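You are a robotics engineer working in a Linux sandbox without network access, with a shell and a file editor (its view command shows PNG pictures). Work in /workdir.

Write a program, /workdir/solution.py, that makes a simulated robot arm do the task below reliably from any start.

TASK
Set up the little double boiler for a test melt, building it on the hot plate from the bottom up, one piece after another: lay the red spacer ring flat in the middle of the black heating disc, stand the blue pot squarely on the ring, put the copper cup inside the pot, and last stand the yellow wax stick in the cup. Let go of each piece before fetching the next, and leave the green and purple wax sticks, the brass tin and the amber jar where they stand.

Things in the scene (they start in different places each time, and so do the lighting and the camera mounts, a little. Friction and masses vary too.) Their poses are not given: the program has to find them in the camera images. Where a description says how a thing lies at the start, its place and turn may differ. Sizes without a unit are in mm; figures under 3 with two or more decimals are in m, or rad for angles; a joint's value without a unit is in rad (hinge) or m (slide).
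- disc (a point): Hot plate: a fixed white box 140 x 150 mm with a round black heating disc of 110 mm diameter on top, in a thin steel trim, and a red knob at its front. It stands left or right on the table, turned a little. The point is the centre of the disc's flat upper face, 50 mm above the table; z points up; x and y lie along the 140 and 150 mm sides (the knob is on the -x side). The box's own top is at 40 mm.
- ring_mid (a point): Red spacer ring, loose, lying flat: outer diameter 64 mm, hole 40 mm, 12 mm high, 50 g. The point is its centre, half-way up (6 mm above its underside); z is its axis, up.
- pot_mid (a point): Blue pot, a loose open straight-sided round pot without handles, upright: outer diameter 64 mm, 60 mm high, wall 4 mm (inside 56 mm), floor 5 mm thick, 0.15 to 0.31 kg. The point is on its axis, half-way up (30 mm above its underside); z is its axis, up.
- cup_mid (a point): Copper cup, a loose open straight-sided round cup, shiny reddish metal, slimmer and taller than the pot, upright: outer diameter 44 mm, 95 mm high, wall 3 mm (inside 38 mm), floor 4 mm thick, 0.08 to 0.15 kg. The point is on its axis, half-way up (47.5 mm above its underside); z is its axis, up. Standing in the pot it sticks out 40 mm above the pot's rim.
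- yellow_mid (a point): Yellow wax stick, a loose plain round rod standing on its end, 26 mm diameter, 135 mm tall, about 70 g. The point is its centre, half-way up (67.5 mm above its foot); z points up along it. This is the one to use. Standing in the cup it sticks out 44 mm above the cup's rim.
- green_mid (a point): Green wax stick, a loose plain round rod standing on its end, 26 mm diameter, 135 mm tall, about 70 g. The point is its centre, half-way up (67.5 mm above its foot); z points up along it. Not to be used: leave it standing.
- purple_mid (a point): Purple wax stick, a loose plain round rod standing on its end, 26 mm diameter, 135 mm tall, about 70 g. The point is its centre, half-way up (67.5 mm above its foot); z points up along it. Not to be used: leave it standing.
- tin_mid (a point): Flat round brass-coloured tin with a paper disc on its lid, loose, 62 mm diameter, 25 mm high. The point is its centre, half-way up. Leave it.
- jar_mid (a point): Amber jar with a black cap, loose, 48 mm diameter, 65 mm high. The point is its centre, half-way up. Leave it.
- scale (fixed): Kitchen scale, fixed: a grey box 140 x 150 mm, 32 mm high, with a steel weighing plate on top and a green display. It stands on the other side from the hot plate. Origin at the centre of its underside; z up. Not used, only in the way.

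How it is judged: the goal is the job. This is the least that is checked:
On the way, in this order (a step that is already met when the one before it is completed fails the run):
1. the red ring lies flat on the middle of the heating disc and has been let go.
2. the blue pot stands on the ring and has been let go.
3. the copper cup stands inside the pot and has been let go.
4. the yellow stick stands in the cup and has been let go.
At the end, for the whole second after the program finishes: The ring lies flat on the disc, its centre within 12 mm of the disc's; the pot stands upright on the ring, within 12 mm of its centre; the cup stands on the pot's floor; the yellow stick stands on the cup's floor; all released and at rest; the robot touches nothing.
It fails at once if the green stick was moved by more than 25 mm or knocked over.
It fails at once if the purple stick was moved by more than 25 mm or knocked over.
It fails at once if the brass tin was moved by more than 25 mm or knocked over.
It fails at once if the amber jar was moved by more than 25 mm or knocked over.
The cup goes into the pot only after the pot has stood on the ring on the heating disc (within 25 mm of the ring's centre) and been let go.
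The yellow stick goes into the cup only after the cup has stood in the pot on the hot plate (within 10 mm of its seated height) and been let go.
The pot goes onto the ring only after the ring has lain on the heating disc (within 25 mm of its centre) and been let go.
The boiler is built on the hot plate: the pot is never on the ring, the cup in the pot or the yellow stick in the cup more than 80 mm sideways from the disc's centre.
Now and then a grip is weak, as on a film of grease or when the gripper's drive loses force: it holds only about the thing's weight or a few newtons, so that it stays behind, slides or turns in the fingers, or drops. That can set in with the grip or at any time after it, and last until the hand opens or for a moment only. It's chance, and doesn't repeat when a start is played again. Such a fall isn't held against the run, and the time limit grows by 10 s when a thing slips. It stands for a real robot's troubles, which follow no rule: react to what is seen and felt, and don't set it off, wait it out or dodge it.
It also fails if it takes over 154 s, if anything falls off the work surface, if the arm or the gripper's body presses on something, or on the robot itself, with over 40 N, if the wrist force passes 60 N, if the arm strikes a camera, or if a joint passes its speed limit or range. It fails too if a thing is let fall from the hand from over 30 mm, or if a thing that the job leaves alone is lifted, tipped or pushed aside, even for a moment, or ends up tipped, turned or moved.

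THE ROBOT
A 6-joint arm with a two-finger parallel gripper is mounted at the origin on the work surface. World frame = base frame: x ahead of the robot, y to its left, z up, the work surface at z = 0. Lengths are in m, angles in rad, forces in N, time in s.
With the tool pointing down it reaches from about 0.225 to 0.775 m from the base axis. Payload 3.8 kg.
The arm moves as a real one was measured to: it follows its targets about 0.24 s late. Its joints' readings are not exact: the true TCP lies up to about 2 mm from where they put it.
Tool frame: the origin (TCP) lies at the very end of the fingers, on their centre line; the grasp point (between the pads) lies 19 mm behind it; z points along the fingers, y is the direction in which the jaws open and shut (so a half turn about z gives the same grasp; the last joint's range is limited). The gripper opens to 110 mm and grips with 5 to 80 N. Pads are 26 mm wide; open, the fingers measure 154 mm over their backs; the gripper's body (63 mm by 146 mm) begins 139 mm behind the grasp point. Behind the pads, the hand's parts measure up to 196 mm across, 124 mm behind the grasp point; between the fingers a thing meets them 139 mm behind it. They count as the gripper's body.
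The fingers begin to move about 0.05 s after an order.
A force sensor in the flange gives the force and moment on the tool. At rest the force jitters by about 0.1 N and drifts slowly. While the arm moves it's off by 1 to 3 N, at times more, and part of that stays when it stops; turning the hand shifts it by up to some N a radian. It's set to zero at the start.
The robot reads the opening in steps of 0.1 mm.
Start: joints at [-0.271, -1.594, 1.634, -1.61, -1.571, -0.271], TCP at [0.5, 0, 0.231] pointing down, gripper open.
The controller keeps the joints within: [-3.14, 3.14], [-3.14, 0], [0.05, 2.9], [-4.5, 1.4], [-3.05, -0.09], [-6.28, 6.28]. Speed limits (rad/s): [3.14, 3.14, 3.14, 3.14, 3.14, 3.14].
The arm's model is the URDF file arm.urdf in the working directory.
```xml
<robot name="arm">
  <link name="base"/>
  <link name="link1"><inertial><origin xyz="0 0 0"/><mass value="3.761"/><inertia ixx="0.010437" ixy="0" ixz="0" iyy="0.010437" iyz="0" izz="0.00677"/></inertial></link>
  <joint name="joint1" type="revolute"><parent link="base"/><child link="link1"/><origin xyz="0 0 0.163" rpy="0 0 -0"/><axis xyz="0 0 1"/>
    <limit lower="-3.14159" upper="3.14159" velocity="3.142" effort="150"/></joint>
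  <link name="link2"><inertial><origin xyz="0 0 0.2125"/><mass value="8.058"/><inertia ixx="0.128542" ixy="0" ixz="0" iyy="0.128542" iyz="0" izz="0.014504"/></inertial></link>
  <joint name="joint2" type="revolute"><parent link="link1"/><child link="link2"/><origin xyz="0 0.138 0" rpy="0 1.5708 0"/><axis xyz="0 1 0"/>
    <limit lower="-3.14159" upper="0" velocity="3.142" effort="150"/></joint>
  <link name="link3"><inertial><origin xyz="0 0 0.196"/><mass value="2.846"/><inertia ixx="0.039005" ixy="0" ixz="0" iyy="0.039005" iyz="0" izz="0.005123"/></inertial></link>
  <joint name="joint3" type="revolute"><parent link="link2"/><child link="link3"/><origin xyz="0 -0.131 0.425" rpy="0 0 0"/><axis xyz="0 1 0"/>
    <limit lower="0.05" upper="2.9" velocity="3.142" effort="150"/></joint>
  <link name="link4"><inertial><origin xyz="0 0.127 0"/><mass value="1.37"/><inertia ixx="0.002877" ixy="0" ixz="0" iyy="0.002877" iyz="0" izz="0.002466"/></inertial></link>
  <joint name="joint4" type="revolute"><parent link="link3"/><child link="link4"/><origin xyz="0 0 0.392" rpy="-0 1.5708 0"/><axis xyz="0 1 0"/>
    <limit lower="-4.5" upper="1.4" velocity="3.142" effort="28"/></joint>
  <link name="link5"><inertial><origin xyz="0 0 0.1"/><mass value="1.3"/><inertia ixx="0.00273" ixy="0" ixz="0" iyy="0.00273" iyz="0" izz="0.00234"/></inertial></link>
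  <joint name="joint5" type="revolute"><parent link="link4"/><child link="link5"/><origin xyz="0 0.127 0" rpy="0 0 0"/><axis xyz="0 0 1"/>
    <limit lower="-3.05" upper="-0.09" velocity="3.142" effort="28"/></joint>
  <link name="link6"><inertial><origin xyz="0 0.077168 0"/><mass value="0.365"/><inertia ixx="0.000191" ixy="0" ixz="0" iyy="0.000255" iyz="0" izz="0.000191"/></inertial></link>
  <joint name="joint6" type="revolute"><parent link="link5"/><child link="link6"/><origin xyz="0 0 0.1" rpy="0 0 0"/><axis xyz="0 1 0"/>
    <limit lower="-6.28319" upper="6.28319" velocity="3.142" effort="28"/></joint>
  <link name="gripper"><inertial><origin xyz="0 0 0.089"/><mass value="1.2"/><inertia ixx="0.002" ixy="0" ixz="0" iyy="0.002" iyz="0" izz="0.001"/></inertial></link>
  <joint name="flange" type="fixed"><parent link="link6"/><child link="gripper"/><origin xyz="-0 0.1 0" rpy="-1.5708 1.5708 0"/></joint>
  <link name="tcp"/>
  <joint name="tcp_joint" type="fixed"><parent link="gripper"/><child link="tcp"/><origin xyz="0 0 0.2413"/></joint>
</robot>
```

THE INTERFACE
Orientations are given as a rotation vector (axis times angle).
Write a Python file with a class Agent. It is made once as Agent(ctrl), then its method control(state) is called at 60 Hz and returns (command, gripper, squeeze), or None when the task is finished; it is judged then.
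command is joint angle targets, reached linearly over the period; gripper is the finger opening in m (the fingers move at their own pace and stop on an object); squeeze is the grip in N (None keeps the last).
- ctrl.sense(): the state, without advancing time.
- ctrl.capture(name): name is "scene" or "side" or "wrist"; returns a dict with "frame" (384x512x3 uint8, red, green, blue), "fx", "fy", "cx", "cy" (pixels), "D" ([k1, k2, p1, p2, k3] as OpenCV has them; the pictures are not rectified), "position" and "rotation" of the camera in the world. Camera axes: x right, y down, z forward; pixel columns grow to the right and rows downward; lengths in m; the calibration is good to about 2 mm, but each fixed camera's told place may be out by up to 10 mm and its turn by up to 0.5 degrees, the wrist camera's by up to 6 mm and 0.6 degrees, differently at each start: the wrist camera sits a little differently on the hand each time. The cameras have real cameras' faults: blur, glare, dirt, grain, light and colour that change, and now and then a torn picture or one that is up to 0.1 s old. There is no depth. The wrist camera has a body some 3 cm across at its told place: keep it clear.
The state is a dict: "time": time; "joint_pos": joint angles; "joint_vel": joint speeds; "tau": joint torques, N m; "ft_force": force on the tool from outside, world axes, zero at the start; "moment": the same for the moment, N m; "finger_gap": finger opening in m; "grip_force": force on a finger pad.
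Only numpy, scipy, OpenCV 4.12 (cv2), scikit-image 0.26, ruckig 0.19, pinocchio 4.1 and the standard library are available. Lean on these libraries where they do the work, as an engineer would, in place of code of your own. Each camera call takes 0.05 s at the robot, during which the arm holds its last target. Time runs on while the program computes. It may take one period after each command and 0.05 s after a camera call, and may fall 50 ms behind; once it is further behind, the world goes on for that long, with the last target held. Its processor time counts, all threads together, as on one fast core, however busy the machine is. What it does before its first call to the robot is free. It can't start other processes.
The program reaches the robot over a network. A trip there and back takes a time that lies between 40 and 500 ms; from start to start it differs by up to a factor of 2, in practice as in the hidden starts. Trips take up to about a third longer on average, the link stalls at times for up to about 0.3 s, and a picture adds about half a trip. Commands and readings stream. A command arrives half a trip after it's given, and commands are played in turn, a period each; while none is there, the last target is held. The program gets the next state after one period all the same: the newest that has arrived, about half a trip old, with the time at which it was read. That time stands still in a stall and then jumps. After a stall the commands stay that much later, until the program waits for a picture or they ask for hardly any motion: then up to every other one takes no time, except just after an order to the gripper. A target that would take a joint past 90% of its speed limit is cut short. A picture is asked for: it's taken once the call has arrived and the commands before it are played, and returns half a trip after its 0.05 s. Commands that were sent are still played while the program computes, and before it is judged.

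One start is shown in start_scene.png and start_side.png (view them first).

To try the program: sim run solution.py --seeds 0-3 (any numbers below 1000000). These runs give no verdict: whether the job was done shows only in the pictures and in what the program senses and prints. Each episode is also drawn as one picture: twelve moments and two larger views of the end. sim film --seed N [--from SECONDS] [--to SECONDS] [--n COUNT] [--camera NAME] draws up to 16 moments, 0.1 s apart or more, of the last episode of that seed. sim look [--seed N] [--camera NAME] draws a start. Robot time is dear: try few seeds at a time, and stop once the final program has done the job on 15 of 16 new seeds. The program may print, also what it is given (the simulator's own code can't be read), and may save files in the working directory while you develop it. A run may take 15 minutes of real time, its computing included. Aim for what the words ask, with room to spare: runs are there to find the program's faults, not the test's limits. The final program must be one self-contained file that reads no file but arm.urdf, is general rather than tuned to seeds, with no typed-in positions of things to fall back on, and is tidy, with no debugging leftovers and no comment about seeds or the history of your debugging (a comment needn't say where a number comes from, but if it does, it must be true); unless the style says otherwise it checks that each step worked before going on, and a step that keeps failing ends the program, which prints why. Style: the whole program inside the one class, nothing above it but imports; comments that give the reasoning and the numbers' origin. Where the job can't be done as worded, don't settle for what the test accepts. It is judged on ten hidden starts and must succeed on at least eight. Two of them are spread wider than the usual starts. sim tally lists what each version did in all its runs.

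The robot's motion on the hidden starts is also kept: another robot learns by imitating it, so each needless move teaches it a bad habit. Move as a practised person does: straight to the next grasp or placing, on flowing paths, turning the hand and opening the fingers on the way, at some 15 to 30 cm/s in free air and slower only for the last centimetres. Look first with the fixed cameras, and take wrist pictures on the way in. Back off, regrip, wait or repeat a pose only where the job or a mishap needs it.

View /workdir/start_scene.png

View /workdir/start_side.png

```bash
cd /workdir; ls -la; sim --help; sim run --help; sim look --help; sim film --help; nproc; python -V
```

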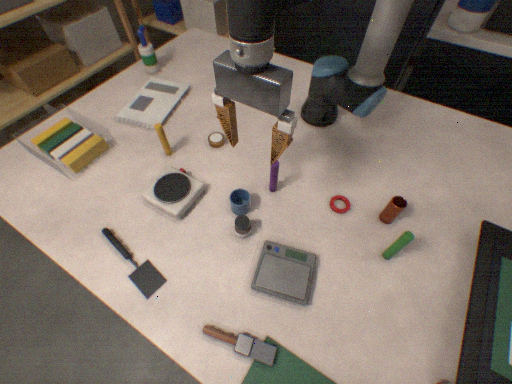

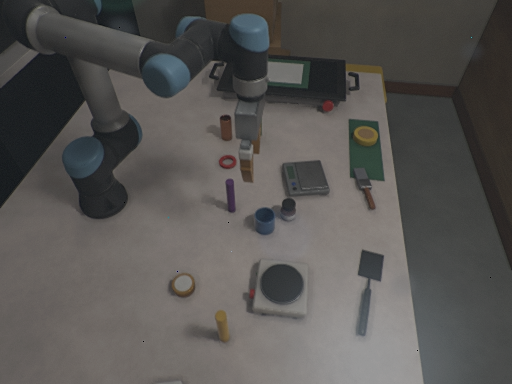

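```text
total 604
drwxr-xr-x  3 agent agent   4096 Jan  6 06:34 .
drwxr-xr-x 23 root  root    4096 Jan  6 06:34 ..
-rw-r--r--  1 agent agent   2853 Jan  1  1970 arm.urdf
drwxr-xr-x  2 agent agent   4096 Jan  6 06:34 pics
-rw-r--r--  1 agent agent 372663 Jan  1  1970 start_scene.png
-rw-r--r--  1 agent agent 228850 Jan  1  1970 start_side.png
usage: sim [-h] {run,look,film,tally} ...

positional arguments:
  {run,look,film,tally}

options:
  -h, --help            show this help message and exit
usage: sim run [-h] [--seeds SEEDS] [--film] program

positional arguments:
  program

options:
  -h, --help     show this help message and exit
  --seeds SEEDS
  --film
usage: sim look [-h] [--seed SEED] [--camera CAMERA]

options:
  -h, --help       show this help message and exit
  --seed SEED
  --camera CAMERA
usage: sim film [-h] [--seed SEED] [--from START] [--to STOP] [--n N]
                [--camera CAMERA]

options:
  -h, --help       show this help message and exit
  --seed SEED
  --from START
  --to STOP
  --n N
  --camera CAMERA
4
Python 3.13.15
```

```bash
cd /workdir; mkdir -p data; ls pics; cat > cap.py <<'E'
import numpy as np, pickle, time, os
class Agent:
    def __init__(s, ctrl):
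        s.c=ctrl; d={}
        st=ctrl.sense(); print(st)
        for n in ['scene','side','wrist','scene','side']:
            c=ctrl.capture(n); d.setdefault(n,[]).append(c); print(n,ctrl.sense()['time'],{k:v for k,v in c.items() if k!='frame'})
        d['st']=st
        i=len([f for f in os.listdir('data') if f.startswith('s')])
        pickle.dump(d,open('data/s%d_%d.pkl'%(i,int(1e6*abs(d['scene'][0]['position'][0]))),'wb'))
    def control(s,st): return None
E
time sim run cap.py --seeds 0; ls data pics; time sim look --seed 1; sim look --seed 1 --camera wrist
```

```text
seed 0: ran (2.03 s)
  peaks (forces smoothed over 0.04 s; joint_speed as a share of its limit): {'wrist_N': 0.03, 'joint_speed': 0.0}
  printed:
    {'time': 0.0, 'joint_pos': array([-0.271296, -1.594296,  1.6338  , -1.610304, -1.5708  , -0.271308]), 'joint_vel': array([ 2.55866855e-04, -4.45170714e-04, -1.08986573e-03, -9.11577027e-05,
           -7.73742405e-04,  4.13625433e-04]), 'tau': array([ 5.59545391e-03, -2.33756641e+01, -2.45657233e+01, -2.82085446e+00,
            5.68943897e-03,  2.66123623e-03]), 'ft_force': array([0., 0., 0.]), 'moment': array([-7.22273806e-05, -1.01626232e-03,  6.14747646e-04]), 'grip_force': 0.0, 'finger_gap': 0.11055000000000001}
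    scene 0.1167 {'fx': 264.21333333333337, 'fy': 264.21333333333337, 'cx': 255.5, 'cy': 191.5, 'D': array([-0.0033,  0.0014,  0.    ,  0.    ,  0.    ]), 'position': array([0.86015578, 0.2457298 , 0.73826797]), 'rotation': array([-1.36584075, -2.41729379,  0.68625593])}
    side 0.2583 {'fx': 369.1626666666666, 'fy': 369.1626666666666, 'cx': 255.5, 'cy': 191.5, 'D': array([-0.,  0.,  0.,  0.,  0.]), 'position': array([ 0.61160218, -0.72414387,  0.91702067]), 'rotation': array([-2.40986528, -0.17051631,  0.06048218])}
    wrist 0.4083 {'fx': 345.29066666666665, 'fy': 346.528, 'cx': 255.5, 'cy': 191.5, 'D': array([-0.06029,  0.06   ,  0.     ,  0.     ,  0.     ]), 'position': array([ 0.57353797, -0.00573658,  0.45196104]), 'rotation': array([ 2.10299268, -2.10332654, -0.23654353])}
    scene 0.55 {'fx': 264.21333333333337, 'fy': 264.21333333333337, 'cx': 255.5, 'cy': 191.5, 'D': array([-0.0033,  0.0014,  0.    ,  0.    ,  0.    ]), 'position': array([0.86015578, 0.2457298 , 0.73826797]), 'rotation': array([-1.36584075, -2.41729379,  0.68625593])}
    side 0.7 {'fx': 369.1626666666666, 'fy': 369.1626666666666, 'cx': 255.5, 'cy': 191.5, 'D': array([-0.,  0.,  0.,  0.,  0.]), 'position': array([ 0.61160218, -0.72414387,  0.91702067]), 'rotation': array([-2.40986528, -0.17051631,  0.06048218])}
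1 run
data:
s0_860155.pkl

pics:
picture: /workdir/pics/look_1.png
picture: /workdir/pics/look_2.png

real	0m7.122s
user	0m0.024s
sys	0m0.012s

real	0m3.000s
user	0m0.022s
sys	0m0.013s
```

```bash
cd /workdir; sim run cap.py --seeds 1-11 > cap.log; grep -E "^seed|scene 0|side 0" cap.log | cut -c1-20 | tr '\n' ' '; grep -E "wrist 0|wrist 1" cap.log | cut -c150-; ls data pics; cat > mont.py <<'E'
import pickle,glob,cv2,numpy as np
fs=sorted(glob.glob('data/s*.pkl'),key=lambda f:int(f[6:].split('_')[0]))
D=[pickle.load(open(f,'rb')) for f in fs]
for n in ['scene','side','wrist']:
    ims=[d[n][0]['frame'][...,::-1] for d in D[:12]]
    cv2.imwrite(f'm_{n}.png',np.vstack([np.hstack(ims[i:i+3]) for i in range(0,12,3)]))
    for d in D: print(n,d[n][0]['position'].round(3),d[n][0]['rotation'].round(3),d[n][0]['fx'])
E
python mont.py
```

View /workdir/m_scene.png

View /workdir/m_side.png

View /workdir/m_wrist.png

```text
seed 1: ran (1.85 s)     scene 0.0917 {'f     side 0.2 {'fx':      scene 0.425 {'fx     side 0.5333 {'fx seed 2: ran (2.07 s)     scene 0.1167 {'f     side 0.275 {'fx'     scene 0.5833 {'f     side 0.7333 {'fx seed 3: ran (2.03 s)     scene 0.1167 {'f     side 0.2583 {'fx     scene 0.5583 {'f     side 0.7 {'fx':  seed 4: ran (2.07 s)     scene 0.125 {'fx     side 0.275 {'fx'     scene 0.5833 {'f     side 0.7417 {'fx seed 5: ran (1.85 s)     scene 0.0917 {'f     side 0.2 {'fx':      scene 0.425 {'fx     side 0.5333 {'fx seed 6: ran (1.85 s)     scene 0.0917 {'f     side 0.2 {'fx':      scene 0.425 {'fx     side 0.5333 {'fx seed 7: ran (1.92 s)     scene 0.1 {'fx':     side 0.225 {'fx'     scene 0.475 {'fx     side 0.6 {'fx':  seed 8: ran (1.85 s)     scene 0.0917 {'f     side 0.2083 {'fx     scene 0.425 {'fx     side 0.5333 {'fx seed 9: ran (1.92 s)     scene 0.1 {'fx':     side 0.2167 {'fx     scene 0.4667 {'f     side 0.5917 {'fx seed 10: ran (1.99 s     scene 0.1167 {'f     side 0.25 {'fx':     scene 0.525 {'fx     side 0.6667 {'fx seed 11: ran (2.09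 s     scene 0.125 {'fx     side 0.2833 {'fx     scene 0.6 {'fx':     side 0.7583 {'fx 'position': array([ 0.57353851, -0.00573384,  0.45195305]), 'rotation': array([ 2.10299249, -2.10332659, -0.2365437 ])}
position': array([ 0.5735475 , -0.0057274 ,  0.45194253]), 'rotation': array([ 2.10299259, -2.10332648, -0.23654405])}
'position': array([ 0.57354201, -0.00573376,  0.45195648]), 'rotation': array([ 2.10299268, -2.10332654, -0.23654353])}
'position': array([ 0.57353515, -0.00573483,  0.45195254]), 'rotation': array([ 2.10299259, -2.10332648, -0.23654405])}
'position': array([ 0.57354768, -0.00572909,  0.45194792]), 'rotation': array([ 2.10299249, -2.10332659, -0.2365437 ])}
'position': array([ 0.57353924, -0.00573411,  0.45195459]), 'rotation': array([ 2.10299249, -2.10332659, -0.2365437 ])}
osition': array([ 0.57353602, -0.00573321,  0.45194853]), 'rotation': array([ 2.10299219, -2.10332664, -0.23654373])}
'position': array([ 0.57354912, -0.00572691,  0.45194287]), 'rotation': array([ 2.10299249, -2.10332659, -0.2365437 ])}
'position': array([ 0.57353822, -0.00573075,  0.4519435 ]), 'rotation': array([ 2.10299255, -2.10332643, -0.23654391])}
'position': array([ 0.57353782, -0.00573494,  0.45195563]), 'rotation': array([ 2.10299248, -2.10332671, -0.23654387])}
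'position': array([ 0.5735435 , -0.00572718,  0.45193803]), 'rotation': array([ 2.10299229, -2.10332667, -0.23654389])}
data:
s0_860155.pkl
s10_863259.pkl
s11_854163.pkl
s1_864679.pkl
s2_878182.pkl
s3_875851.pkl
s4_878707.pkl
s5_868396.pkl
s6_853334.pkl
s7_862759.pkl
s8_895763.pkl
s9_865253.pkl

pics:
look_1.png
look_2.png
scene [0.86  0.246 0.738] [-1.366 -2.417  0.686] 264.21333333333337
scene [0.865 0.225 0.696] [-1.441 -2.355  0.678] 264.21333333333337
scene [0.878 0.255 0.72 ] [-1.365 -2.417  0.725] 264.21333333333337
scene [0.876 0.264 0.725] [-1.409 -2.356  0.73 ] 264.21333333333337
scene [0.879 0.241 0.722] [-1.393 -2.402  0.707] 264.21333333333337
scene [0.868 0.236 0.722] [-1.34  -2.433  0.693] 264.21333333333337
scene [0.853 0.232 0.697] [-1.396 -2.402  0.712] 264.21333333333337
scene [0.863 0.243 0.73 ] [-1.415 -2.394  0.679] 264.21333333333337
scene [0.896 0.247 0.696] [-1.397 -2.339  0.781] 264.21333333333337
scene [0.865 0.255 0.709] [-1.354 -2.414  0.712] 264.21333333333337
scene [0.863 0.254 0.721] [-1.364 -2.446  0.674] 264.21333333333337
scene [0.854 0.263 0.72 ] [-1.339 -2.422  0.725] 264.21333333333337
side [ 0.612 -0.724  0.917] [-2.41  -0.171  0.06 ] 369.1626666666666
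side [ 0.611 -0.71   0.932] [-2.426 -0.127  0.076] 369.1626666666666
side [ 0.609 -0.704  0.954] [-2.449 -0.163  0.04 ] 369.1626666666666
side [ 0.627 -0.739  0.947] [-2.409 -0.229  0.087] 369.1626666666666
side [ 0.591 -0.696  0.92 ] [-2.43  -0.165  0.051] 369.1626666666666
side [ 0.592 -0.714  0.94 ] [-2.416 -0.124  0.068] 369.1626666666666
side [ 0.592 -0.726  0.94 ] [-2.42  -0.128  0.075] 369.1626666666666
side [ 0.61  -0.72   0.933] [-2.404 -0.222  0.051] 369.1626666666666
side [ 0.625 -0.725  0.958] [-2.422 -0.179  0.072] 369.1626666666666
side [ 0.624 -0.706  0.938] [-2.419 -0.206  0.057] 369.1626666666666
side [ 0.628 -0.702  0.959] [-2.425 -0.222  0.059] 369.1626666666666
side [ 0.62  -0.727  0.964] [-2.414 -0.205  0.079] 369.1626666666666
wrist [ 0.574 -0.006  0.452] [ 2.103 -2.103 -0.237] 345.29066666666665
wrist [ 0.574 -0.006  0.452] [ 2.103 -2.103 -0.237] 345.29066666666665
wrist [ 0.574 -0.006  0.452] [ 2.103 -2.103 -0.237] 345.29066666666665
wrist [ 0.574 -0.006  0.452] [ 2.103 -2.103 -0.237] 345.29066666666665
wrist [ 0.574 -0.006  0.452] [ 2.103 -2.103 -0.237] 345.29066666666665
wrist [ 0.574 -0.006  0.452] [ 2.103 -2.103 -0.237] 345.29066666666665
wrist [ 0.574 -0.006  0.452] [ 2.103 -2.103 -0.237] 345.29066666666665
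wrist [ 0.574 -0.006  0.452] [ 2.103 -2.103 -0.237] 345.29066666666665
wrist [ 0.574 -0.006  0.452] [ 2.103 -2.103 -0.237] 345.29066666666665
wrist [ 0.574 -0.006  0.452] [ 2.103 -2.103 -0.237] 345.29066666666665
wrist [ 0.574 -0.006  0.452] [ 2.103 -2.103 -0.237] 345.29066666666665
wrist [ 0.574 -0.006  0.452] [ 2.103 -2.103 -0.237] 345.29066666666665
```

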